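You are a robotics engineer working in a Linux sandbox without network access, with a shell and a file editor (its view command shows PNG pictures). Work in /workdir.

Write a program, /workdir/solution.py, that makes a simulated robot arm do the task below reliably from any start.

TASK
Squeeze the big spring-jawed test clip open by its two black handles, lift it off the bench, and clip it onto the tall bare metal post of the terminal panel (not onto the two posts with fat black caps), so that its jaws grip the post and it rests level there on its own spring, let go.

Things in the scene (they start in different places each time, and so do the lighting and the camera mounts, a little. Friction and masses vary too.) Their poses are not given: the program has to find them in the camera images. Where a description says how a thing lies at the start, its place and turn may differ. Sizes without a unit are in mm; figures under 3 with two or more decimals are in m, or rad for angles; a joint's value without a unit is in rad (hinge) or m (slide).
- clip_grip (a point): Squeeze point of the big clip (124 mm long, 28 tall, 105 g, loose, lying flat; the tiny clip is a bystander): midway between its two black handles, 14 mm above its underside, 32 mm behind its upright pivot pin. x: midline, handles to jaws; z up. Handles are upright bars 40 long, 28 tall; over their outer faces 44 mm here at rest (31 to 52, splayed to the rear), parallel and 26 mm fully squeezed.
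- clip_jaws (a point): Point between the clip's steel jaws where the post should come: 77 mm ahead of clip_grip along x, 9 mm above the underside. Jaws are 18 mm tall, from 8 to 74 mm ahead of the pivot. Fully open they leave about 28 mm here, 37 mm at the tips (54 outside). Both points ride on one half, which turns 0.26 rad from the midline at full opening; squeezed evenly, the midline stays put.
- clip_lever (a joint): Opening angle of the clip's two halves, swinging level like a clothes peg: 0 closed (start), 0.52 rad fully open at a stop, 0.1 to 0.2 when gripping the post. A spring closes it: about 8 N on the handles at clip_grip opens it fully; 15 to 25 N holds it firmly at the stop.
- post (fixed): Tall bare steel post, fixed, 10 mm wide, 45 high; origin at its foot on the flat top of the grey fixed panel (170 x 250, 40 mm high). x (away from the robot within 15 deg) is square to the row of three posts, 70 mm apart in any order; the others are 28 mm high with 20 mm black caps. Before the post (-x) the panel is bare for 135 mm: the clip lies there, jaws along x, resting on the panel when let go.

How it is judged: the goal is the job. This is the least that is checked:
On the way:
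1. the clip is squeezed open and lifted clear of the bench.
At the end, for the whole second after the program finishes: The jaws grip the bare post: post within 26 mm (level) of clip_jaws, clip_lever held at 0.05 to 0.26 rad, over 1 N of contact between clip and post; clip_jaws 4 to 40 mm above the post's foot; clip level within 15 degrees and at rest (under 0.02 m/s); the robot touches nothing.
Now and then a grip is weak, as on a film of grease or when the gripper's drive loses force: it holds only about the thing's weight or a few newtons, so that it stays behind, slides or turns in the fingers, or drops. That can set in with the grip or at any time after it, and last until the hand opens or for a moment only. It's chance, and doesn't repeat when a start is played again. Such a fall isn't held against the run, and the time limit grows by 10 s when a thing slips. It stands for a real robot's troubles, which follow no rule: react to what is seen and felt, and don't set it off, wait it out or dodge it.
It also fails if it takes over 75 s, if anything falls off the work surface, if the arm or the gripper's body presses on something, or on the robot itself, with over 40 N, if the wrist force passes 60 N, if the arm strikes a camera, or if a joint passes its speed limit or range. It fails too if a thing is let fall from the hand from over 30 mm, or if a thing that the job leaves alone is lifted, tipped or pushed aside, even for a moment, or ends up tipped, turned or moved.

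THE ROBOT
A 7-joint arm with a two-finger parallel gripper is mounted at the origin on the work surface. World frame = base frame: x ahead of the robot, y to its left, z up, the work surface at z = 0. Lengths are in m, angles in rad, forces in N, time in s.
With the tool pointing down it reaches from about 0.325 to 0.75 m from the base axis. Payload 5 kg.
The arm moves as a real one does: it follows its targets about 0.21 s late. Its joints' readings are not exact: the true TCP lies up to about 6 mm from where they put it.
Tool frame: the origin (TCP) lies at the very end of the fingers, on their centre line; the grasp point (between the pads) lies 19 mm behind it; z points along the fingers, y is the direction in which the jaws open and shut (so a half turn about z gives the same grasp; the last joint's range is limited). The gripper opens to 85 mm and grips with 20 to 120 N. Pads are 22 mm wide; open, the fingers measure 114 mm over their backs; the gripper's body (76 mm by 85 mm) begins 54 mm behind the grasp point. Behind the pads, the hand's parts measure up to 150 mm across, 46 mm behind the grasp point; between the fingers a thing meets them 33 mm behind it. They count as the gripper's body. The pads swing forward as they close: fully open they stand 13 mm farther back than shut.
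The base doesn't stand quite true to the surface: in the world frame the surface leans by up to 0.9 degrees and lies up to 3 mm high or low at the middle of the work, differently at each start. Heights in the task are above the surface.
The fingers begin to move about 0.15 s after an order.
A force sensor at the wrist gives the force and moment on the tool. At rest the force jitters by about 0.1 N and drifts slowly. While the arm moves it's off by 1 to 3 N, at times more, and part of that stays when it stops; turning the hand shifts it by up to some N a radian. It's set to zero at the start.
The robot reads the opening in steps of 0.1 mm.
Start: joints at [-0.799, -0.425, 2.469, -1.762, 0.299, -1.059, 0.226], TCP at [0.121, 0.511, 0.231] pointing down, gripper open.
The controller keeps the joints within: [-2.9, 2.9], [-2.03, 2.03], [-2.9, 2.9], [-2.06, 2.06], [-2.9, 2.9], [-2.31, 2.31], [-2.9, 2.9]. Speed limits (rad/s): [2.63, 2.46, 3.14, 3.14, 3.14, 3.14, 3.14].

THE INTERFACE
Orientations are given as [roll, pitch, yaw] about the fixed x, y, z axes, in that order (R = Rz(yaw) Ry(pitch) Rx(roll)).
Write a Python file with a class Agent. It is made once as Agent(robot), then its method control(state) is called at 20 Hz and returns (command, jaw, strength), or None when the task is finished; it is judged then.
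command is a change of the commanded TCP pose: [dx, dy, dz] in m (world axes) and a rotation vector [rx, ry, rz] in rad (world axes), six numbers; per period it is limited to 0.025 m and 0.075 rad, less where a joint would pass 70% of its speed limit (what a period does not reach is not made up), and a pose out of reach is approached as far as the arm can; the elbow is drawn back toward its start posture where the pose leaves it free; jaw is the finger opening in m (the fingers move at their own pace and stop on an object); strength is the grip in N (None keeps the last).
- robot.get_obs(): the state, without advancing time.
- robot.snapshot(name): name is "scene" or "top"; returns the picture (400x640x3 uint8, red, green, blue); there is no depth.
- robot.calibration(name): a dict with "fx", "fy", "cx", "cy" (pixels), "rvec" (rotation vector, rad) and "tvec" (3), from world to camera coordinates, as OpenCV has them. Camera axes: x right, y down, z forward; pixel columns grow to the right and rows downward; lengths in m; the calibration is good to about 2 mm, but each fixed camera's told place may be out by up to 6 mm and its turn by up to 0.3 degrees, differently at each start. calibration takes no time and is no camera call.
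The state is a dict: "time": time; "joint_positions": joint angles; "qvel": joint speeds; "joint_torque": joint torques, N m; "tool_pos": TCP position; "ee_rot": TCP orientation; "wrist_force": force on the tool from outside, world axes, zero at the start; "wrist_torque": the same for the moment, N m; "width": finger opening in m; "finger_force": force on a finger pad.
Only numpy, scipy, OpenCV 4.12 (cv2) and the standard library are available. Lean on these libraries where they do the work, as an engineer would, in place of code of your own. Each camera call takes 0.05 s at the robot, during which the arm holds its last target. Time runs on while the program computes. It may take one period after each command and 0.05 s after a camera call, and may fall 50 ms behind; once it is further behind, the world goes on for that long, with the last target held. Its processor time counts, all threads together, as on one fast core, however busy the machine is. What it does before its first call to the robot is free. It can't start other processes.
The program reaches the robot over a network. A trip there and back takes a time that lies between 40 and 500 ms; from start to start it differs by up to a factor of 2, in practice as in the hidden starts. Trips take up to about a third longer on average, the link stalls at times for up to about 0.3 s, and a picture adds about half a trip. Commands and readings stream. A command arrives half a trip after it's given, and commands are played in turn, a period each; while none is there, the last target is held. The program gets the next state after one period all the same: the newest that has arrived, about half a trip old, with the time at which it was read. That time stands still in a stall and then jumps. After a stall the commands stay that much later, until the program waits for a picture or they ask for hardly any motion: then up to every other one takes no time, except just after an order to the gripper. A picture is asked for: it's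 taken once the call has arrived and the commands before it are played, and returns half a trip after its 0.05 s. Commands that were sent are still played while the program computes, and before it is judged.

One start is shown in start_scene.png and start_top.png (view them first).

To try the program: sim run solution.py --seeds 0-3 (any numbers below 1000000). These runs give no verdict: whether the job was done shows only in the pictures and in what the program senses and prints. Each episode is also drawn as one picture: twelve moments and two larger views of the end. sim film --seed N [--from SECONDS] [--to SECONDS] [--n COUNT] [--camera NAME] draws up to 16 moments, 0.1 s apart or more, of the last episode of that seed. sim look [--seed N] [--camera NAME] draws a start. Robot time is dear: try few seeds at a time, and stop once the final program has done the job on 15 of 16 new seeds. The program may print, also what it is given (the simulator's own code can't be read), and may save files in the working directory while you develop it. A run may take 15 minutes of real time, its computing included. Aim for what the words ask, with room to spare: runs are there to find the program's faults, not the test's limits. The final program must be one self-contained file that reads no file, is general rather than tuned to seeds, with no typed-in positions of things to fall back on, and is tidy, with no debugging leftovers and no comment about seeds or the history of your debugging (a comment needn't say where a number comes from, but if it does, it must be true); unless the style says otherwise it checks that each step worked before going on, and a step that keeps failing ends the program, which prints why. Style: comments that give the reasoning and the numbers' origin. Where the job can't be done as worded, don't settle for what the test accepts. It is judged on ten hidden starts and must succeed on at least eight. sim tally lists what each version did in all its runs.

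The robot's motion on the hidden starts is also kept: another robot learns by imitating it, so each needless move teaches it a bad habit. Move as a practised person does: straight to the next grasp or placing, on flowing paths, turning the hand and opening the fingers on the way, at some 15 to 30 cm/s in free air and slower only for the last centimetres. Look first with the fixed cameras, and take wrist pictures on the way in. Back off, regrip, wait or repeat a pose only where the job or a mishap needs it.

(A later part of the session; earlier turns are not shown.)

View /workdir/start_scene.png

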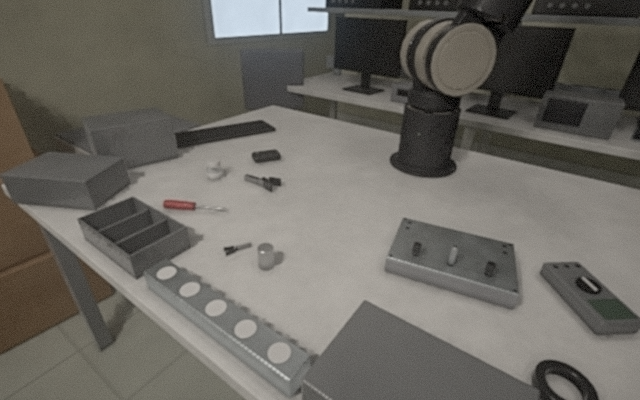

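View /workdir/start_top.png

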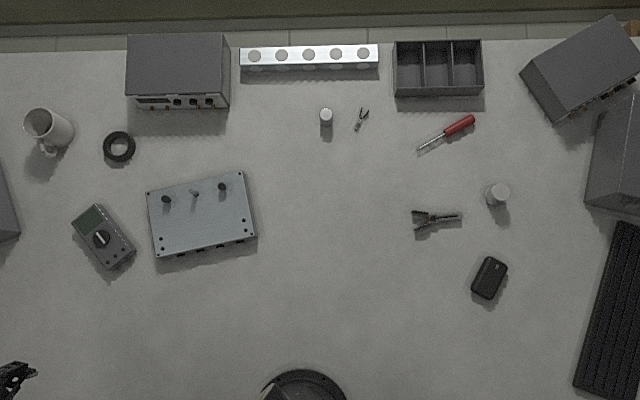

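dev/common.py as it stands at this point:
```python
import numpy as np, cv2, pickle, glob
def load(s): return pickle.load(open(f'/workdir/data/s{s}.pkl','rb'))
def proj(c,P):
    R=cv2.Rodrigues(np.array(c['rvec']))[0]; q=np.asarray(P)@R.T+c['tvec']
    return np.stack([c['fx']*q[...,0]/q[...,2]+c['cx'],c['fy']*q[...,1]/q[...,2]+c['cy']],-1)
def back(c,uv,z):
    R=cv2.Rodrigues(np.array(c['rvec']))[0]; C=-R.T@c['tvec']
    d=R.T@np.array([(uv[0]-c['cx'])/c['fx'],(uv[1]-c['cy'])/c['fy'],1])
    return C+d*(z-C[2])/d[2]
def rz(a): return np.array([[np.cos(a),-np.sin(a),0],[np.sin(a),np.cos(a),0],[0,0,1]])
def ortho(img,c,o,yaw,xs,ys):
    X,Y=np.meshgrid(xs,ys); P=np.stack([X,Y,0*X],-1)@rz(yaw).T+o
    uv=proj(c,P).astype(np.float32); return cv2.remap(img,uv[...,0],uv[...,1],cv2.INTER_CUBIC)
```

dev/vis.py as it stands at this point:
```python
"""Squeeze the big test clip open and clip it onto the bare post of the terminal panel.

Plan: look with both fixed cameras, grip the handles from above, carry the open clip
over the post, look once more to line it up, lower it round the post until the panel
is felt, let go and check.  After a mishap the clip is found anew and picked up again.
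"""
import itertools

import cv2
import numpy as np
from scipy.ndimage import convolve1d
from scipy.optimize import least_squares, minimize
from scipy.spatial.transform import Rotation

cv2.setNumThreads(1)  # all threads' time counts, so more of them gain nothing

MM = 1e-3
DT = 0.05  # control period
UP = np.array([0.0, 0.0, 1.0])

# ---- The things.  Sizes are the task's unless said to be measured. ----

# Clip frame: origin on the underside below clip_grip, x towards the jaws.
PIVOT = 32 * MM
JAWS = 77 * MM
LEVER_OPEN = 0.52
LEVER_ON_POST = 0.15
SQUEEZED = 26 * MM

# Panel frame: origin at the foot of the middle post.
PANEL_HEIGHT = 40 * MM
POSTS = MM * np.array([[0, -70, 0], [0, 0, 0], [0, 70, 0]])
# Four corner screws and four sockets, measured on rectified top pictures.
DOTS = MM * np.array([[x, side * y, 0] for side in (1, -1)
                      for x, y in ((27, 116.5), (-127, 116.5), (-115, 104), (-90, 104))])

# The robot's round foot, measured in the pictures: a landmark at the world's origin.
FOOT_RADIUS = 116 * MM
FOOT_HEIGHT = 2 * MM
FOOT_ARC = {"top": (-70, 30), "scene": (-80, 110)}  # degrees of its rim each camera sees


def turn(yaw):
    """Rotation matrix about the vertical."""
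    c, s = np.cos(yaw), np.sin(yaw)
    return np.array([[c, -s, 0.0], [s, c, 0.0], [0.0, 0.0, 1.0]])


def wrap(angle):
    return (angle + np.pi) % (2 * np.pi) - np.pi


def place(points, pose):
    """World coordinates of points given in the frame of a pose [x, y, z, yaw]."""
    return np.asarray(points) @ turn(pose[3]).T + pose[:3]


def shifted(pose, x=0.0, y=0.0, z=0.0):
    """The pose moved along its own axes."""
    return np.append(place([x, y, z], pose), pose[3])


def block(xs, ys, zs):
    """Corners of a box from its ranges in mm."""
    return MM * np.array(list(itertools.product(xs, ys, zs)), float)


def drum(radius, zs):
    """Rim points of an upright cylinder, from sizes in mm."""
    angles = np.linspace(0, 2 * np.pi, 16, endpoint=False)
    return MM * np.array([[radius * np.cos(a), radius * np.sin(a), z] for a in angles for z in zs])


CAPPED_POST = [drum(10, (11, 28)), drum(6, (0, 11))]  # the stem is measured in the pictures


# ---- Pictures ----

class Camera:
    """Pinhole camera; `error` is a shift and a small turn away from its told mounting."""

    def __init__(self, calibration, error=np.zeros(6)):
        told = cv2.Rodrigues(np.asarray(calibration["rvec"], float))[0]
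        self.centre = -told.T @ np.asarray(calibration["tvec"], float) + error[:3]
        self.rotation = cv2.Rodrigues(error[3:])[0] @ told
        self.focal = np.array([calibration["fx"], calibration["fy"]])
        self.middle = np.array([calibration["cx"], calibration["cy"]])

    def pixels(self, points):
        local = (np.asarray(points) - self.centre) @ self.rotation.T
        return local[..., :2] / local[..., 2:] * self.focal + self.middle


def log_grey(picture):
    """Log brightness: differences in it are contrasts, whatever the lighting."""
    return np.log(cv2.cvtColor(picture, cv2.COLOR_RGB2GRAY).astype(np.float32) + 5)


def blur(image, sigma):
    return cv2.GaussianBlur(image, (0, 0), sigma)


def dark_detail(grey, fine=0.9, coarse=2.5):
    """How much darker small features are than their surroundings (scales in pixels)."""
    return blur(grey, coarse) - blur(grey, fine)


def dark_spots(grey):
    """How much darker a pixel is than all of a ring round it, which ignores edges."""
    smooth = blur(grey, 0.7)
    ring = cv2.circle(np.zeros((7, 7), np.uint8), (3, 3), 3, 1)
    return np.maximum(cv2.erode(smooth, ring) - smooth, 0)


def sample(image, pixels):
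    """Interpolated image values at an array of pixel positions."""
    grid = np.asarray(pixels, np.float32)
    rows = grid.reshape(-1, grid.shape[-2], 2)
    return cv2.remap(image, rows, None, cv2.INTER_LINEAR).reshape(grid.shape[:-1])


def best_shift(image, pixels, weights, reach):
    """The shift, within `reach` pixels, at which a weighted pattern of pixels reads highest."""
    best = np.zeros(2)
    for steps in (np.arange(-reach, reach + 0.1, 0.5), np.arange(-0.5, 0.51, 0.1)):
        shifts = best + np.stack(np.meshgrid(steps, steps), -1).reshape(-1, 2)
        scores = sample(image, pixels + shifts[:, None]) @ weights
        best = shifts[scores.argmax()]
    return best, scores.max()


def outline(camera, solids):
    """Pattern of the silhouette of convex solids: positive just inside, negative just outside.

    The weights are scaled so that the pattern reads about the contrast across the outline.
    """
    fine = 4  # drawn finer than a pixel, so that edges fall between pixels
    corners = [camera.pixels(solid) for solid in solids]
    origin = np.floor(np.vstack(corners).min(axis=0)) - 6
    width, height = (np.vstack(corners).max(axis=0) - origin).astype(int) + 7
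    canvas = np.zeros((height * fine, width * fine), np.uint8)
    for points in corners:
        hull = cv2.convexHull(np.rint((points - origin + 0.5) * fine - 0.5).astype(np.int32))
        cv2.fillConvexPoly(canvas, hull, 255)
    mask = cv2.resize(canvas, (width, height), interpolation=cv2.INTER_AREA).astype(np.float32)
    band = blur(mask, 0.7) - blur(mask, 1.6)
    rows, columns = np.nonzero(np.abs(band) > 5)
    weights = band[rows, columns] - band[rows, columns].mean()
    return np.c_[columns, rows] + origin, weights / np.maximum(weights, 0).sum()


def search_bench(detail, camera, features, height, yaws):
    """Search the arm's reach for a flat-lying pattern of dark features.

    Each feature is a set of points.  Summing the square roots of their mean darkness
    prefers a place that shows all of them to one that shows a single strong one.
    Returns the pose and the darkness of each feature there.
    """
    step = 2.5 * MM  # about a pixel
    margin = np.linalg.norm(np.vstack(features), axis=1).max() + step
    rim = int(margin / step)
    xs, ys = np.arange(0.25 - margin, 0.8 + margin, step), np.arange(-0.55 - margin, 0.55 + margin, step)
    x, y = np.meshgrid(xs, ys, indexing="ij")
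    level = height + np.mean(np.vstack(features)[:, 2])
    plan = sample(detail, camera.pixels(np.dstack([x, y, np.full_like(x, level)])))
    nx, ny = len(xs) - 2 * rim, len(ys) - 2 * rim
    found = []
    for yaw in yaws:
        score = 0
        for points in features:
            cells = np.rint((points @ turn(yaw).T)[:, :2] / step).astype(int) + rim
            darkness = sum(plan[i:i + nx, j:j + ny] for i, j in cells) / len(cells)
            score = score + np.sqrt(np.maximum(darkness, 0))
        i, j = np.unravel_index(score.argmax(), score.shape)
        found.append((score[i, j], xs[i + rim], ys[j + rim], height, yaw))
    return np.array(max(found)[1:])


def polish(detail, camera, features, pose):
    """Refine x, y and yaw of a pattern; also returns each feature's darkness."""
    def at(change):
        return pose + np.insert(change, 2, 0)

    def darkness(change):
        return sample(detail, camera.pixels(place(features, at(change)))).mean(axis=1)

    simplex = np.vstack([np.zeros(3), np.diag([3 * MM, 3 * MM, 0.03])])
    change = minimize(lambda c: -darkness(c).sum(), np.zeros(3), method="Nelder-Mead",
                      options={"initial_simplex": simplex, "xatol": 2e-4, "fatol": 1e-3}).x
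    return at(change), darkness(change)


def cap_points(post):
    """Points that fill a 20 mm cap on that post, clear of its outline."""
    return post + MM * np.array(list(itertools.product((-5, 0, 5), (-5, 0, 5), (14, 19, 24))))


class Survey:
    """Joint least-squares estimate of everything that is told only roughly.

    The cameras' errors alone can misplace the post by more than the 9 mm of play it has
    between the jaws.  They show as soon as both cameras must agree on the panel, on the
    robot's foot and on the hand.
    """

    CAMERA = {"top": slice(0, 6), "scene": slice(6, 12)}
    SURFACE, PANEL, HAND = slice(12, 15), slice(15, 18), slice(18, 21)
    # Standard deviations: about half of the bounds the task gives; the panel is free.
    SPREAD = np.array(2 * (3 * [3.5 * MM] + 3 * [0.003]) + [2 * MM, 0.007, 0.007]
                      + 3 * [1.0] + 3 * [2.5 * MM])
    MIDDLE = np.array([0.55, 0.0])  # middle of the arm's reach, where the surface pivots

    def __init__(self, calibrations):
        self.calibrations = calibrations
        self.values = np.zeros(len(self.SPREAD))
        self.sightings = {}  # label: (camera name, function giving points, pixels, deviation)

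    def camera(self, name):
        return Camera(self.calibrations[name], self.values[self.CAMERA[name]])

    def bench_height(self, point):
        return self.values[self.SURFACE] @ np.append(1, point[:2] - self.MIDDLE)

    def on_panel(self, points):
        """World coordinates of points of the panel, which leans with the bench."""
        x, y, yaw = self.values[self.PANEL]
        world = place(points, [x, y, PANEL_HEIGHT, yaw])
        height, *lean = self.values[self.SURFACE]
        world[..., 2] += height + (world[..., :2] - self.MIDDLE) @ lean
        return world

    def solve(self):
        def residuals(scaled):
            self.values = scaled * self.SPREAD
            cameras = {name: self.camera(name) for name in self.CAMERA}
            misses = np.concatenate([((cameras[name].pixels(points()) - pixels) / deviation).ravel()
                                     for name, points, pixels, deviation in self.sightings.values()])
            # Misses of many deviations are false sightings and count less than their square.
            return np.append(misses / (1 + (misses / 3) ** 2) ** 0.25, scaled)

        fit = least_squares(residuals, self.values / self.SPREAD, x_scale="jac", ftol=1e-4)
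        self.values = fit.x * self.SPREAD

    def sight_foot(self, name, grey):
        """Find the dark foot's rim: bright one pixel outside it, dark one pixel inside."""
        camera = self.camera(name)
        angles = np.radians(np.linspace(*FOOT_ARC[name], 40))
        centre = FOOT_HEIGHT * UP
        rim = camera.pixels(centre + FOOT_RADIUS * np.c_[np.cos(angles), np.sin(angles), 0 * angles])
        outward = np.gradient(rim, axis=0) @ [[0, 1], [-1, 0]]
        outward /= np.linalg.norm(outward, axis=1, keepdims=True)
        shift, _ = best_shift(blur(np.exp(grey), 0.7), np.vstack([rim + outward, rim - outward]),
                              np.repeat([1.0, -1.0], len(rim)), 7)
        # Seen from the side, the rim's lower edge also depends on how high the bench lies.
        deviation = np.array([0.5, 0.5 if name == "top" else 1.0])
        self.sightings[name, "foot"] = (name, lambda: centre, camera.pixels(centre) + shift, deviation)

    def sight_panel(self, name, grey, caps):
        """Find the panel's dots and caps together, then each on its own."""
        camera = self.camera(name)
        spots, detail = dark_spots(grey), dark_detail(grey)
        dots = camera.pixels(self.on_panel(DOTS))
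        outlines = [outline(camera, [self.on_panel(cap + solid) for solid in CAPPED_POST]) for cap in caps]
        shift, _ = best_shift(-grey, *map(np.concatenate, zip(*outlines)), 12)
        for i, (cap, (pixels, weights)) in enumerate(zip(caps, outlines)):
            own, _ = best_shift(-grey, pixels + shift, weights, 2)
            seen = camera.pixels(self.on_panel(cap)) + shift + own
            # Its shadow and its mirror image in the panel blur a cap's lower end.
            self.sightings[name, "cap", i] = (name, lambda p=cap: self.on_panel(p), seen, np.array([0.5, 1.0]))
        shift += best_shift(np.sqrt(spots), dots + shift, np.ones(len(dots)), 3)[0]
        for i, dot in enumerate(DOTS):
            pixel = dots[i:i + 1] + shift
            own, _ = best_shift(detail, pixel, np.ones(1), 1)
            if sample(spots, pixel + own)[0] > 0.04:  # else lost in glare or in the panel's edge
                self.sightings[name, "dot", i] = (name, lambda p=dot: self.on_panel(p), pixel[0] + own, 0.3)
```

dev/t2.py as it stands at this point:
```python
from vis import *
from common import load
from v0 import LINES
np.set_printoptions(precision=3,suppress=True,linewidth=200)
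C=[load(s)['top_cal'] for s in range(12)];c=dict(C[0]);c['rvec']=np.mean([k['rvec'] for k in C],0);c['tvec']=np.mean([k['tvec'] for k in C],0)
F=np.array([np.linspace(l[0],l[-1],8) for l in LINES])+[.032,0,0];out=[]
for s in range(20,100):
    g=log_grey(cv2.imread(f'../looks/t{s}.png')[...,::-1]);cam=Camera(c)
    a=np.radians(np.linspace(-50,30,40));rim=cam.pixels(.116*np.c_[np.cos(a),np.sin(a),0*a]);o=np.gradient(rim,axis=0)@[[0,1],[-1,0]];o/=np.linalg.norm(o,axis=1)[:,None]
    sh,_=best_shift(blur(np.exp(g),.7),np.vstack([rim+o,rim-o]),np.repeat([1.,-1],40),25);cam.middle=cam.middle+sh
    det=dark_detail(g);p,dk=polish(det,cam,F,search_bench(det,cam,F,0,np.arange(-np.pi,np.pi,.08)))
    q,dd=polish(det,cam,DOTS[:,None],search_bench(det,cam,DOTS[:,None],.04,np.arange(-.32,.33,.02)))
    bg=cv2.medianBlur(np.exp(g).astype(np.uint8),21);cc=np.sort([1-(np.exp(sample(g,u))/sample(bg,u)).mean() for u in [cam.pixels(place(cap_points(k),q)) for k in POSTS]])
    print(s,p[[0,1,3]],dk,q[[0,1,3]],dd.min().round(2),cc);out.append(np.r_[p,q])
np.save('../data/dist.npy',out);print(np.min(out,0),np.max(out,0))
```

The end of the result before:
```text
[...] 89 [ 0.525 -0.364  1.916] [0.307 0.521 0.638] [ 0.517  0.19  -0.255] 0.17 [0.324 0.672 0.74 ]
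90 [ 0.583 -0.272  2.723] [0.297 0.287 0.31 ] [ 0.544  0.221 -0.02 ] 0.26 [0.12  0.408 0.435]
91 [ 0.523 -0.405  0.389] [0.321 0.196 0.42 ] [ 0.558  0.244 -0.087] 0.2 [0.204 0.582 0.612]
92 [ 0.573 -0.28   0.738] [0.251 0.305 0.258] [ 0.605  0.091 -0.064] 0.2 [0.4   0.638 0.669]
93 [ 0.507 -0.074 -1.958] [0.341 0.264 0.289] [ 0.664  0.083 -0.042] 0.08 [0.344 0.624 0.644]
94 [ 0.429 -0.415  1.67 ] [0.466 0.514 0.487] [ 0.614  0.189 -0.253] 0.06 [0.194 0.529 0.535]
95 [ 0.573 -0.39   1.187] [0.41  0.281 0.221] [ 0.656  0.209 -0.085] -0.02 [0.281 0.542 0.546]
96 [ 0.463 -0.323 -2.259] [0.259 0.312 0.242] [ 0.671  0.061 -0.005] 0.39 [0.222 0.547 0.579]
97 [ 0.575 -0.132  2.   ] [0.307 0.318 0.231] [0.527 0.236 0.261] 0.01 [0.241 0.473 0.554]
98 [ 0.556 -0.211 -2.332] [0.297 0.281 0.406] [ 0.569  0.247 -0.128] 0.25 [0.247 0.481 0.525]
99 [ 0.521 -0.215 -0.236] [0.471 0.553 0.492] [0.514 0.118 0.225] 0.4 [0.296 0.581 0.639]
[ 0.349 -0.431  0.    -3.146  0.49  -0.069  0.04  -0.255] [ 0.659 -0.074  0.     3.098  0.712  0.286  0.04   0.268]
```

```bash
cd /workdir/dev; cat > rest.py <<'E'


def find_panel(survey, greys):
    """Enter the panel into the survey and return which of POSTS is the bare one."""
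    camera, detail = survey.camera("top"), dark_detail(greys["top"])
    features = DOTS[:, None]
    # The panel faces the robot within 15 degrees; the search allows 18.
    pose = search_bench(detail, camera, features, PANEL_HEIGHT, np.arange(-0.32, 0.33, 0.02))
    pose, darkness = polish(detail, camera, features, pose)
    if np.median(darkness) < 0.15:
        raise Failure("the panel was not found")
    survey.values[survey.PANEL] = pose[[0, 1, 3]]
    for name, grey in greys.items():
        survey.sight_foot(name, grey)
        survey.sight_panel(name, grey)
    survey.solve()
    # A cap fills its 20 mm with black; the bare post leaves grey steel and panel there.
    darkness = 0
    for name, grey in greys.items():
        around = cv2.medianBlur(np.exp(grey).clip(0, 255).astype(np.uint8), 21)
        pixels = survey.camera(name).pixels(survey.on_panel(POSTS[:, None] + CAP_FILL))
        darkness = darkness + 1 - (np.exp(sample(grey, pixels)) / sample(around, pixels)).mean(axis=1)
    return POSTS[darkness.argmin()]


def clip_halves(lever, handle, jaw):
    """Points of both handles and both jaws, in the clip's frame, at an opening angle.

    `handle` is given from the pivot as it lies fully squeezed, `jaw` as it lies shut.
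    """
    left = [handle @ turn((lever - LEVER_OPEN) / 2).T, jaw @ turn(lever / 2).T]
    return [part * [1, side, 1] + [PIVOT, 0, 0] for part in left for side in (1, -1)]


def clip_solids(lever):
    hub = drum(11, (0, 24)) + [PIVOT, 0, 0]
    return clip_halves(lever, HANDLE, JAW) + [hub]


def clip_lines(lever):
    """The three dark lines a clip shows from above: its handles and the gap of its jaws."""
    handle = MM * np.linspace([-16, 10.5, 24], [-49, 10.5, 24], 8)
    gap = MM * np.linspace([12, 0, 16], [60, 0, 16], 8) + [PIVOT, 0, 0]
    return np.array(clip_halves(lever, handle, gap)[:2] + [gap])


def find_clip(survey, grey):
    """Pose of the shut clip, lying on the bench or on the panel, from a top picture."""
    camera, detail, features = survey.camera("top"), dark_detail(grey), clip_lines(0.0)
    pose = search_bench(detail, camera, features, 0.0, np.arange(-np.pi, np.pi, 0.08))
    ray = pose[:3] - camera.centre
    raised = np.append(pose[:3] + ray * PANEL_HEIGHT / ray[2], pose[3])
    if survey.over_panel(place([BALANCE, 0, 0], raised)):
        pose = raised
    pose[2] += survey.bench_height(pose)
    pose, darkness = polish(detail, camera, features, pose)
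    if darkness.min() < 0.08:
        raise Failure("no clip lying flat was found")
    return pose


# ---- The arm ----

# Joint axes and the link after each joint, fitted to logged joint angles and TCP poses.
AXES = np.array([[0, 0, 1], [0, 1, 0], [0, 0, 1], [0, -1, 0], [0, 0, 1], [0, -1, 0], [0, 0, 1]], float)
LINKS = MM * np.array([[0, 0, 362], [0, 111, 0], [0, 0, 422], [0, -96, 0], [0, 0, 340], [0, -69, 0], [0, 0, 372]])
JOINT_RANGE = np.array([2.9, 2.03, 2.9, 2.06, 2.9, 2.31, 2.9]) - 0.08  # with some room to spare


def attitude(pose):
    """Rotation of a hand pose [x, y, z, yaw, pitch, roll]; zero angles point the fingers down."""
    return Rotation.from_euler("ZYX", pose[3:6])


def hand_pose(position, rotation, yaw_near):
    """Hand pose of a TCP position and tool rotation, its yaw counted on from `yaw_near`."""
    yaw, pitch, roll = Rotation.from_matrix(rotation * [1, -1, -1]).as_euler("ZYX")
    return np.append(position, [yaw_near + wrap(yaw - yaw_near), pitch, roll])


def forward(joints, yaw_near):
    position, rotation = np.zeros(3), np.eye(3)
    for axis, link, angle in zip(AXES, LINKS, joints):
        rotation = rotation @ cv2.Rodrigues(axis * angle)[0]
        position = position + rotation @ link
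    return hand_pose(position, rotation * [-1, -1, 1], yaw_near)


def azimuth(point):
    return np.arctan2(point[1], point[0])


def reachable_grip(point, yaw, home_joints, home):
    """The hand pose nearest to an upright grip at `point` that the joints' ranges allow.

    Far to the right or close to the base an upright hand runs into joint limits.  Leaning
    it along the clip costs nothing, since the lean is kept until the clip is let go, so that
    gives way first; the squeeze itself takes out a little yaw or roll.
    """
    def solve(target_yaw):
        target = np.append(point, [target_yaw, 0, 0])
        give = [0.5 * MM] * 3 + [0.04, 0.1, 0.025]
        guess = home_joints.copy()
        guess[0] += azimuth(point) - azimuth(home)
        guess[6] -= (target_yaw - azimuth(point)) - (home[3] - azimuth(home))

        def residuals(joints):  # joint 3 stands for the elbow's swing
            return np.append((forward(joints, target_yaw) - target) / give, (joints[2] - home_joints[2]) / 0.4)

        fit = least_squares(residuals, np.clip(guess, 0.01 - JOINT_RANGE, JOINT_RANGE - 0.01),
                            bounds=(-JOINT_RANGE, JOINT_RANGE), ftol=1e-2, xtol=1e-3, max_nfev=40)
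        return fit.cost, np.append(point, forward(fit.x, target_yaw)[3:])

    # A clip that points at the robot may be reached by turning the hand either way.
    offsets = wrap(yaw - azimuth(point)) + np.array([-2 * np.pi, 0, 2 * np.pi])
    return min((solve(azimuth(point) + offset) for offset in offsets if abs(offset) < 3.9), key=lambda s: s[0])[1]


def arc(start, end, speed):
    """Legs from one pose to another round the base, which keeps the elbow off its limit."""
    radii = np.linspace(np.hypot(*start[:2]), np.hypot(*end[:2]), 13)
    angles = np.linspace(azimuth(start), azimuth(end), 13)
    poses = np.linspace(start, end, 13)
    poses[:, 0], poses[:, 1] = radii * np.cos(angles), radii * np.sin(angles)
    return [(pose, speed) for pose in poses[1:]]


def trajectory(start, legs):
    """One pose per period along legs (pose, speed), with corners and speed changes rounded."""
    poses = np.array([start] + [pose for pose, _ in legs])
    steps = np.diff(poses, axis=0)
    durations = np.maximum(np.linalg.norm(steps[:, :3], axis=1) / [speed for _, speed in legs],
                           np.linalg.norm(steps[:, 3:], axis=1) / TURN_RATE)
    times = np.append(0, np.cumsum(durations + 1e-6))
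    window = np.hanning(11)  # spreads each change of speed over half a second
    clock = np.arange(-3 * DT, times[-1] + 5 * DT, DT)
    path = np.column_stack([np.interp(clock, times, column) for column in poses.T])
    return convolve1d(path, window / window.sum(), axis=0, mode="nearest")


def at_height(pose, z):
    return np.r_[pose[:2], z, pose[3:]]


FAST = 0.30
STEADY = 0.14
SLOW = 0.06
TURN_RATE = 1.3  # rad/s; the controller allows 1.5
GRIP_HEIGHT = 12 * MM
CARRY_HEIGHT = PANEL_HEIGHT + 118 * MM
WIDE = 78 * MM
EASED = 28 * MM
STRENGTH = 20.0


class Failure(Exception):
    """The job cannot go on."""


class Mishap(Exception):
    """A step went wrong; the hand is empty and the clip has to be found again."""


class Agent:
    def __init__(self, robot):
        self.robot = robot
        self.state = None
        self.jaw = WIDE
        self.steps = self.run()

    def control(self, state):
        self.state = state
        try:
            return next(self.steps, None)
        except Failure as failure:
            print("Giving up:", failure)
            return None

    # Moving

    def measured(self, yaw_near):
        rotation = Rotation.from_euler("xyz", self.state["ee_rot"]).as_matrix()
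        return hand_pose(self.state["tool_pos"], rotation, yaw_near)

    def command(self, pose):
        change = np.append(pose[:3] - self.pose[:3], (attitude(pose) * attitude(self.pose).inv()).as_rotvec())
        self.pose = np.array(pose)
        return change, self.jaw, STRENGTH

    def move(self, legs):
        for pose in trajectory(self.pose, legs):
            yield self.command(pose)

    def wait(self, seconds, until=lambda: False):
        for _ in range(round(seconds / DT)):
            if until():
                return True
            yield self.command(self.pose)
        return until()

    def is_at(self, pose, distance):
        miss = self.measured(pose[3]) - pose
        return np.linalg.norm(miss[:3]) < distance and np.abs(miss[3:]).max() < 0.03

    def arrive(self, pose, distance):
        for _ in range(3):
            if (yield from self.wait(1.3, lambda: self.is_at(pose, distance))):
                return True
            self.pose = self.measured(self.pose[3])
            yield from self.move([(pose, SLOW)])
        return False

    def look(self, name):
        grey = log_grey(self.robot.snapshot(name))
        self.state = self.robot.get_obs()
        return grey

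    # The job

    def run(self):
        self.pose = self.home = self.measured(self.state["ee_rot"][2])
        self.home_joints = np.array(self.state["joint_positions"])
        self.first = {name: self.look(name) for name in Survey.CAMERA}
        self.survey = Survey({name: self.robot.calibration(name) for name in Survey.CAMERA})
        self.post = find_panel(self.survey, self.first)
        clip = find_clip(self.survey, self.first["top"])
        yield from self.pick(clip)
        yield from self.carry()
        yield from self.clip_on()

    def pick(self, clip):
        grip = reachable_grip(clip[:3] + GRIP_HEIGHT * UP, clip[3], self.home_joints, self.home)
        self.lean = grip[4]
        self.jaw = WIDE
        hover = at_height(grip, grip[2] + 30 * MM)
        legs = arc(self.pose, at_height(grip, grip[2] + 0.125), FAST) + [(hover, STEADY), (grip, SLOW)]
        for pose in trajectory(self.pose, legs):
            if pose[2] < hover[2] <= self.pose[2]:
                if not self.is_at(at_height(grip, self.state["tool_pos"][2]), 6 * MM):
                    yield from self.arrive(self.pose.copy(), 4 * MM)
            yield self.command(pose)
        yield from self.arrive(grip, 8 * MM)
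        self.jaw = 0.0
        yield from self.wait(0.15)
        yield from self.move([(at_height(grip, grip[2] + 3 * MM), 0.02)])
        yield from self.wait(1.5, lambda: self.state["width"] < SQUEEZED + 2 * MM)

    def seat(self):
        """Hand pose, by the joints' readings, at which the held clip lies on the panel round the post."""
        point = self.survey.on_panel(self.post + [-JAWS, 0, GRIP_HEIGHT]) - self.survey.values[Survey.HAND]
        return np.append(point, [self.survey.values[Survey.PANEL][2], self.lean, 0])

    def carry(self):
        above = at_height(self.seat(), self.seat()[2] + 106 * MM)
        top = at_height(self.pose, max(self.pose[2] + 0.09, above[2] - 0.04))
        yield from self.move([(top, 0.2)] + arc(top, above, FAST))
        yield from self.wait(0.15)
        self.look("scene")
        self.look("top")
        yield from self.arrive(above, 2 * MM)

    def clip_on(self):
        seat = self.seat()
        for pose in trajectory(self.pose, [(at_height(seat, seat[2] + 30 * MM), STEADY), (at_height(seat, seat[2] + 6 * MM), SLOW)]):
            if pose[2] < seat[2] + 30 * MM:
                self.jaw = EASED
            yield self.command(pose)
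        self.look("scene")
        free = self.state["wrist_force"][2]
        while self.state["wrist_force"][2] < free + 3 and self.pose[2] > seat[2] - 15 * MM:
            z = max(self.pose[2] - 0.6 * MM, min(self.pose[2], self.state["tool_pos"][2] - 4 * MM))
            yield self.command(at_height(self.pose, z))
        print("touch", (self.state["tool_pos"][2] - seat[2]) / MM)
        self.jaw = 0.07
        yield from self.wait(0.35)
        yield from self.move([(at_height(self.pose, self.pose[2] + 0.08), STEADY)])
        yield from self.wait(0.15)
        self.look("scene")
        self.look("top")
E
python3 - <<'E'
s=open('vis.py').read()
i=s.index('def cap_points');j=s.index('class Survey')
s=s[:i]+s[j:]
s=s.replace('''measured in the pictures


# ---- Pictures''','''measured in the pictures
CAP_FILL = block((-5, 0, 5), (-5, 0, 5), (14, 19, 24))  # points well inside a cap
HANDLE = block((-52, -12), (8, 13), (0, 28))
JAW = block((8, 74), (2, 9), (0, 18))
BALANCE = 45 * MM


# ---- Pictures''')
s=s.replace('''    def solve(self):''','''    def over_panel(self, point):
        x, y, yaw = self.values[self.PANEL]
        local = (point - [x, y, 0]) @ turn(yaw)
        return -135 * MM < local[0] < 35 * MM and abs(local[1]) < 125 * MM

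    def solve(self):''')
i=s.index('    def sight_panel')
s=s[:i]+'''    def sight_panel(self, name, grey):
        """Find the panel roughly by its dark caps, then each of its dots closely."""
        camera = self.camera(name)
        spots, detail = dark_spots(grey), dark_detail(grey)
        shift, _ = best_shift(-grey, *outline(camera, [self.on_panel(post + solid)
                                                       for post in POSTS for solid in CAPPED_POST]), 12)
        dots = camera.pixels(self.on_panel(DOTS)) + shift
        dots += best_shift(np.sqrt(spots), dots, np.ones(len(dots)), 4)[0]
        count = len(self.sightings)
        for i, (dot, pixel) in enumerate(zip(DOTS, dots[:, None])):
            pixel = pixel + best_shift(detail, pixel, np.ones(1), 1)[0]
            if sample(spots, pixel)[0] > 0.04:  # else lost in glare or in the panel's edge
                self.sightings[name, i] = (name, lambda p=dot: self.on_panel(p), pixel[0], 0.3)
        if len(self.sightings) < count + 3:
            raise Failure(f"the {name} camera does not see the panel")
'''
s=s.replace("for steps in (np.arange(-reach, reach + 0.1, 0.5), np.arange(-0.5, 0.51, 0.1)):","for steps in (np.arange(-reach, reach + 0.1), np.linspace(-0.6, 0.6, 7), np.linspace(-0.1, 0.1, 3)):")
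open('../solution.py','w').write(s+open('rest.py').read())
E
cat > harness.py <<'E'


import pickle as _p, time as _t, sys as _s
_Base = Agent
class _Robot:
    def __init__(s, r, f): s.r=r; s.f=f
    def get_obs(s): return s.r.get_obs()
    def calibration(s, n): return s.r.calibration(n)
    def snapshot(s, n):
        im=s.r.snapshot(n); _p.dump(('pic',n,_s._getframe(2).f_code.co_name,im,s.r.get_obs(),dict(pose=s.a.pose.copy(),lean=getattr(s.a,'lean',0))),s.f); s.f.flush(); return im
class Agent(_Base):
    def __init__(s, r):
        cal={n:r.calibration(n) for n in('top','scene')}
        key='%.5f'%cal['top']['tvec'][0]; print('log',key)
        s.f=open('/workdir/data/r_%s.pkl'%key,'wb'); _p.dump(('cal',cal),s.f)
        w=_Robot(r,s.f); w.a=s; super().__init__(w)
    def control(s, st):
        c=super().control(st); g=s.steps; tag=[]
        while g is not None and getattr(g,'gi_frame',None): tag.append(g.gi_code.co_name); g=g.gi_yieldfrom
        _p.dump(('st',st,s.pose.copy(),s.jaw,'/'.join(tag[1:])),s.f); s.f.flush()
        return c
E
cat > run.sh <<'E'
#!/bin/bash
# usage: run.sh seeds [extra harness]
cd /workdir; cat solution.py dev/harness.py $2 > dev/logged.py; sim run dev/logged.py --seeds $1 > /tmp/out.txt; cut -c1-260 /tmp/out.txt
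awk '/^seed [0-9]+:/{s=$2; sub(":","",s)} /^ +log /{system("mv data/r_"$2".pkl data/run"s".pkl")}' /tmp/out.txt
E
chmod +x run.sh
cat >> common.py <<'E'
def run(s):
    f=open(f'/workdir/data/run{s}.pkl','rb');o=dict(log=[],pics=[])
    while True:
        try:r=pickle.load(f)
        except Exception:return o
        if r[0]=='cal':o['cal']=r[1]
        else:o['log' if r[0]=='st' else 'pics'].append(r[1:])
E
cat > dump.py <<'E'
from common import *
import sys
np.set_printoptions(precision=2,suppress=True,linewidth=200)
d=run(sys.argv[1]);a,b,k=float(sys.argv[2]),float(sys.argv[3]),int(sys.argv[4])
for st,p,j,tag in d['log'][::k]:
    if a<=st['time']<=b: print('%.2f'%st['time'],tag,np.round(p[:3]*1e3),'%.2f'%p[3],np.round((st['tool_pos']-p[:3])*1e3,1),'j%.0f w%.1f ff%.1f'%(j*1e3,st['width']*1e3,st['finger_force']),np.round(st['wrist_force'],1),st['wrist_torque'])
E
cat > t3.py <<'E'
import sys;sys.path.insert(0,'..')
from solution import *
from common import load
import time
np.set_printoptions(precision=3,suppress=True,linewidth=200)
for s in range(12):
    d=load(s);t=time.process_time();S=Survey({n:d[n+'_cal'] for n in('top','scene')});G={n:log_grey(d[n]) for n in('top','scene')}
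    p=find_panel(S,G);t1=time.process_time();c=find_clip(S,G['top']);print(s,p,len(S.sightings),S.values[S.PANEL],c,'%.2f %.2f'%(t1-t,time.process_time()-t1))
q0=d['st']['joint_positions'];home=forward(q0,1.3);print(home)
for i,p in enumerate(np.load('../data/dist.npy')):
    t=time.process_time();g=reachable_grip(np.r_[p[:2],.012],p[3],q0,home);t=time.process_time()-t
    e=np.r_[wrap(g[3]-p[3]),g[4:]]
    if abs(e).max()>.01 or t>.1:print(i+20,p[:2],'rel %.2f'%(g[3]-azimuth(g)),e,'%.2f'%t)
E
python3 t3.py
```

```text
0 [0. 0. 0.] 16 [ 0.701  0.007 -0.246] [ 0.411 -0.285 -0.001 -0.399] 0.38 0.08
1 [ 0.   -0.07  0.  ] 16 [0.524 0.252 0.224] [ 0.438 -0.155 -0.001 -1.645] 0.45 0.11
2 [ 0.   -0.07  0.  ] 16 [ 0.634  0.144 -0.206] [ 0.625 -0.258 -0.002 -2.705] 0.34 0.21
3 [0.   0.07 0.  ] 16 [0.663 0.148 0.041] [ 0.587 -0.32   0.001 -1.459] 0.30 0.24
4 [0. 0. 0.] 13 [ 0.593  0.07  -0.212] [ 0.632 -0.231 -0.001  2.014] 0.37 0.10
5 [0.   0.07 0.  ] 17 [ 0.577  0.192 -0.109] [ 0.503 -0.202 -0.001  1.084] 0.33 0.23
6 [0.   0.07 0.  ] 14 [ 0.543  0.032 -0.061] [ 0.647 -0.153  0.     3.085] 0.12 0.08
7 [0. 0. 0.] 16 [ 0.586  0.058 -0.136] [ 0.499 -0.352 -0.003 -0.104] 0.27 0.09
8 [0. 0. 0.] 16 [0.647 0.066 0.142] [ 0.55  -0.186 -0.    -1.077] 0.34 0.13
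9 [0.   0.07 0.  ] 17 [0.716 0.029 0.141] [ 0.49  -0.2   -0.001  1.761] 0.41 0.13
10 [ 0.   -0.07  0.  ] 17 [ 0.611  0.076 -0.176] [ 0.578 -0.266 -0.003 -1.563] 0.46 0.13
11 [ 0.   -0.07  0.  ] 14 [ 0.558  0.054 -0.237] [ 0.397 -0.208 -0.001  1.013] 0.32 0.23
[ 0.121  0.511  0.232  1.339  0.    -0.   ]
20 [ 0.36  -0.233] rel -1.04 [ 0.006  0.181 -0.013] 0.05
21 [ 0.593 -0.414] rel 2.04 [ 0.011  0.352 -0.015] 0.05
22 [ 0.544 -0.132] rel -3.17 [ 0.002  0.062 -0.001] 0.05
23 [ 0.431 -0.142] rel -0.13 [ 0.001  0.081 -0.002] 0.02
24 [ 0.569 -0.295] rel 1.97 [-0.001  0.096 -0.002] 0.05
25 [ 0.504 -0.337] rel 1.82 [ 0.013  0.161 -0.023] 0.01
31 [ 0.391 -0.376] rel 2.18 [-0.124  0.304  0.149] 0.01
35 [ 0.513 -0.431] rel -3.29 [-0.028  0.379  0.031] 0.07
36 [ 0.521 -0.31 ] rel -3.14 [ 0.005  0.093 -0.002] 0.05
38 [ 0.408 -0.227] rel 1.43 [-0.004  0.048  0.048] 0.01
39 [ 0.405 -0.226] rel 1.62 [-0.005  0.012  0.056] 0.02
41 [ 0.598 -0.262] rel -1.45 [-0.    -0.015  0.001] 0.05
42 [ 0.369 -0.264] rel 1.38 [-0.019  0.143  0.046] 0.06
43 [ 0.356 -0.264] rel 1.27 [-0.034  0.339  0.036] 0.02
44 [ 0.548 -0.367] rel 2.64 [-0.015  0.207  0.013] 0.11
45 [ 0.588 -0.291] rel -2.68 [0.004 0.072 0.002] 0.07
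46 [ 0.423 -0.297] rel 0.23 [ 0.051  0.171 -0.104] 0.01
52 [ 0.436 -0.362] rel -3.63 [ 0.07   0.159 -0.036] 0.07
53 [ 0.435 -0.124] rel 1.18 [-0.009  0.092  0.064] 0.01
54 [ 0.362 -0.295] rel -0.04 [ 0.     0.018 -0.   ] 0.04
55 [ 0.39  -0.311] rel 1.65 [-0.     0.072 -0.004] 0.06
58 [ 0.442 -0.142] rel 2.16 [ 0.    -0.049  0.003] 0.06
59 [ 0.529 -0.324] rel -0.14 [-0.002 -0.135 -0.007] 0.04
63 [ 0.561 -0.343] rel -0.61 [-0.001 -0.173 -0.001] 0.06
68 [ 0.542 -0.309] rel 0.01 [ 0.002 -0.125  0.001] 0.03
69 [ 0.522 -0.275] rel -1.29 [-0.    -0.048  0.002] 0.07
70 [ 0.349 -0.371] rel 1.26 [ 0.016  0.254 -0.034] 0.06
73 [ 0.38  -0.234] rel -0.43 [ 0.005  0.179 -0.019] 0.02
75 [ 0.659 -0.128] rel -3.10 [ 0.005  0.033 -0.001] 0.10
76 [ 0.578 -0.39 ] rel 1.69 [ 0.017  0.305 -0.026] 0.06
78 [ 0.521 -0.316] rel 1.96 [-0.001  0.069 -0.001] 0.06
79 [ 0.435 -0.343] rel 1.22 [ 0.002  0.117 -0.011] 0.05
80 [ 0.451 -0.279] rel 2.43 [-0.006 -0.054  0.015] 0.06
81 [ 0.404 -0.207] rel 1.88 [-0.019 -0.033  0.07 ] 0.01
84 [ 0.465 -0.36 ] rel 1.02 [ 0.013  0.139 -0.04 ] 0.06
86 [ 0.503 -0.346] rel -2.36 [ 0.003 -0.028  0.049] 0.04
87 [ 0.449 -0.145] rel -0.87 [ 0.     0.041 -0.002] 0.03
88 [ 0.446 -0.117] rel 0.53 [-0.002  0.078 -0.   ] 0.03
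89 [ 0.525 -0.364] rel 2.52 [-0.006  0.148  0.006] 0.11
90 [ 0.583 -0.272] rel -3.12 [0.003 0.043 0.   ] 0.09
91 [ 0.523 -0.405] rel 1.14 [ 0.097  0.27  -0.162] 0.04
92 [ 0.573 -0.28 ] rel 1.20 [ 0.003  0.039 -0.05 ] 0.02
94 [ 0.429 -0.415] rel 2.35 [-0.089  0.355  0.088] 0.05
95 [ 0.573 -0.39 ] rel 1.80 [ 0.011  0.317 -0.02 ] 0.05
96 [ 0.463 -0.323] rel -1.65 [ 0.    -0.045  0.003] 0.05
```

```bash
cd /workdir/dev; python3 - <<'E'
s=open('../solution.py').read()
s=s.replace('''        count = len(self.sightings)
''','')
s=s.replace('''        if len(self.sightings) < count + 3:
            raise Failure(f"the {name} camera does not see the panel")
''','')
s=s.replace('''        dots = camera.pixels(self.on_panel(DOTS)) + shift
''','''        self.sightings[name, "posts"] = (name, lambda: self.on_panel(POSTS[1]),
                                         camera.pixels(self.on_panel(POSTS[1])) + shift, 1.2)
        dots = camera.pixels(self.on_panel(DOTS)) + shift
''')
i=s.index('def hand_pose');j=s.index('def azimuth')
s=s[:i]+'''def hand_pose(position, rotation, yaw_near):
    """Hand pose of a TCP position and tool rotation matrix, its yaw counted on from `yaw_near`."""
    yaw = np.arctan2(rotation[1, 0], rotation[0, 0])
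    pitch, roll = np.arcsin(-rotation[2, 0]), np.arctan2(-rotation[2, 1], -rotation[2, 2])
    return np.append(position, [yaw_near + wrap(yaw - yaw_near), pitch, roll])


def forward(joints, yaw_near):
    """Hand pose at the given joint angles."""
    position, rotation = np.zeros(3), np.eye(3)
    for axis, link, angle in zip(AXES, LINKS, joints):
        rotation = rotation @ cv2.Rodrigues(axis * angle)[0]
        position = position + rotation @ link
    return hand_pose(position, rotation * [-1, -1, 1], yaw_near)


'''+s[j:]
s=s.replace("give = [0.5 * MM] * 3 + [0.04, 0.1, 0.025]","give = [2 * MM] * 3 + [0.05, 0.08, 0.03]").replace("home_joints[2]) / 0.4)","home_joints[2]) / 0.8)")
s=s.replace("np.clip(guess, 0.01 - JOINT_RANGE, JOINT_RANGE - 0.01)","np.clip(guess, -JOINT_RANGE, JOINT_RANGE)").replace("ftol=1e-2, xtol=1e-3, max_nfev=40","method=\"dogbox\", ftol=1e-3, max_nfev=40").replace("- 0.08  # with","- 0.06  # with")
s=s.replace("        return fit.cost, np.append","        print(fit.x,fit.nfev,fit.cost.round(1)) if fit.cost>1 else 0\n        return fit.cost, np.append")
open('../solution.py','w').write(s)
E
python3 t3.py | tail -n +13
```

```text
[ 0.121  0.511  0.232  1.339  0.    -0.   ]
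[-2.742 -1.833  1.575 -2.     1.793 -1.777  0.022] 28 1.7
20 [ 0.36  -0.233] rel -1.04 [ 0.006  0.101 -0.021] 0.03
[-2.84  -1.486  2.021 -1.23   1.092 -0.986 -2.198] 32 6.8
21 [ 0.593 -0.414] rel 2.06 [ 0.024  0.282 -0.02 ] 0.03
23 [ 0.431 -0.142] rel -0.13 [ 0.     0.035 -0.   ] 0.02
25 [ 0.504 -0.337] rel 1.80 [ 0.     0.019 -0.001] 0.01
[-2.522 -1.605  1.757 -1.892  1.759 -1.286  2.84 ] 40 10.2
[-2.647 -0.98   2.69  -1.514  0.766 -0.689  2.84 ] 40 10.0
[-2.585 -0.923  2.84  -1.591  0.259 -0.606 -2.84 ] 33 3.9
29 [ 0.637 -0.08 ] rel 3.14 [-0.087  0.096  0.052] 0.08
[-2.84  -1.181  2.216 -1.837  1.198 -0.767 -2.84 ] 40 2.5
31 [ 0.391 -0.376] rel 2.37 [0.059 0.126 0.028] 0.04
[-2.84  -1.493  1.9   -1.623  1.601 -0.958  2.655] 34 8.4
[-2.84  -1.117  2.509 -1.658  0.432 -0.499 -2.84 ] 40 55.1
35 [ 0.513 -0.431] rel -3.29 [-0.028  0.288  0.051] 0.07
[-2.84  -0.935  2.727 -1.705  0.306 -0.589 -2.84 ] 40 13.1
42 [ 0.369 -0.264] rel 1.40 [-0.001  0.02   0.019] 0.02
[-2.703 -1.799  1.611 -2.     1.744 -1.618 -2.225] 32 1.0
43 [ 0.356 -0.264] rel 1.30 [-0.002  0.047  0.022] 0.03
[-2.817 -1.64   1.7   -1.54   1.734 -1.272  2.84 ] 23 7.7
[-2.84  -1.164  2.385 -1.505  0.824 -0.736 -2.84 ] 40 5.5
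44 [ 0.548 -0.367] rel 2.73 [0.077 0.16  0.063] 0.06
[-2.821 -0.862  2.84  -1.963  0.009 -0.068 -2.84 ] 20 22.9
[-2.733 -0.82   2.84  -2.     0.072 -0.537 -2.84 ] 10 60.1
[-2.84  -1.63   1.72  -1.757  1.715 -1.355  2.84 ] 22 2.8
[-2.84  -1.099  2.369 -1.74   0.912 -0.715 -2.84 ] 40 5.5
52 [ 0.436 -0.362] rel -3.62 [ 0.077  0.094 -0.03 ] 0.06
53 [ 0.435 -0.124] rel 1.18 [-0.001  0.039  0.014] 0.02
58 [ 0.442 -0.142] rel 2.16 [ 0.    -0.012  0.002] 0.02
59 [ 0.529 -0.324] rel -0.14 [-0.    -0.01  -0.001] 0.01
[-2.715 -0.882  2.84  -1.939 -0.024 -0.035 -2.84 ] 11 26.2
[-2.81  -0.837  2.84  -2.    -0.042 -0.134 -2.84 ] 24 27.8
63 [ 0.561 -0.343] rel -0.61 [-0.    -0.058 -0.001] 0.01
[-2.619 -0.821  2.84  -2.     0.049 -0.518 -2.84 ] 9 60.7
[-2.84  -1.422  1.972 -1.823  1.386 -1.08  -1.862] 27 2.0
70 [ 0.349 -0.371] rel 1.25 [ 0.008  0.134 -0.026] 0.03
[-2.612 -1.633  1.717 -1.707  1.747 -1.287  2.84 ] 40 7.8
73 [ 0.38  -0.234] rel -0.43 [ 0.     0.055 -0.003] 0.02
[-2.722 -0.842  2.84  -1.84   0.215 -0.391 -2.84 ] 7 7.6
[-2.709 -0.992  2.84  -1.406  0.276 -0.746 -2.84 ] 10 2.5
[-2.84  -1.475  2.024 -1.219  1.089 -1.071 -1.868] 24 5.3
76 [ 0.578 -0.39 ] rel 1.71 [ 0.03   0.226 -0.04 ] 0.02
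79 [ 0.435 -0.343] rel 1.22 [ 0.     0.019 -0.004] 0.01
[-2.649 -1.643  1.72  -1.901  1.764 -1.367  2.84 ] 33 5.9
81 [ 0.404 -0.207] rel 1.90 [ 0.001 -0.037  0.012] 0.02
[-2.84  -1.441  1.957 -1.553  1.353 -1.162 -1.525] 23 1.1
84 [ 0.465 -0.36 ] rel 1.01 [ 0.008  0.064 -0.031] 0.02
[-2.539 -1.03   2.589 -1.625  0.51  -0.564 -2.84 ] 40 11.3
85 [ 0.629 -0.173] rel -3.36 [ 0.016  0.037 -0.005] 0.05
86 [ 0.503 -0.346] rel -2.37 [ 0.001 -0.009  0.025] 0.02
88 [ 0.446 -0.117] rel 0.53 [-0.     0.019  0.002] 0.02
[-2.761 -1.603  1.756 -1.685  1.757 -1.185  2.84 ] 18 12.9
[-2.84  -1.232  2.259 -1.499  1.01  -0.863 -2.84 ] 40 2.5
89 [ 0.525 -0.364] rel 2.58 [0.056 0.112 0.039] 0.06
[-2.797 -0.937  2.756 -1.671  0.295 -0.519 -2.84 ] 40 7.7
[-2.84  -1.486  1.985 -1.34   1.151 -1.082 -1.373] 23 15.7
91 [ 0.523 -0.405] rel 1.13 [ 0.084  0.191 -0.14 ] 0.02
[-2.84  -1.551  1.821 -1.846  1.759 -1.102  2.84 ] 25 13.4
[-2.84  -1.265  2.186 -1.695  1.098 -0.776 -2.84 ] 40 10.5
94 [ 0.429 -0.415] rel 2.54 [0.099 0.199 0.097] 0.06
[-2.84  -1.478  2.004 -1.248  1.138 -1.073 -2.008] 33 4.2
95 [ 0.573 -0.39 ] rel 1.81 [ 0.021  0.212 -0.028] 0.03
```

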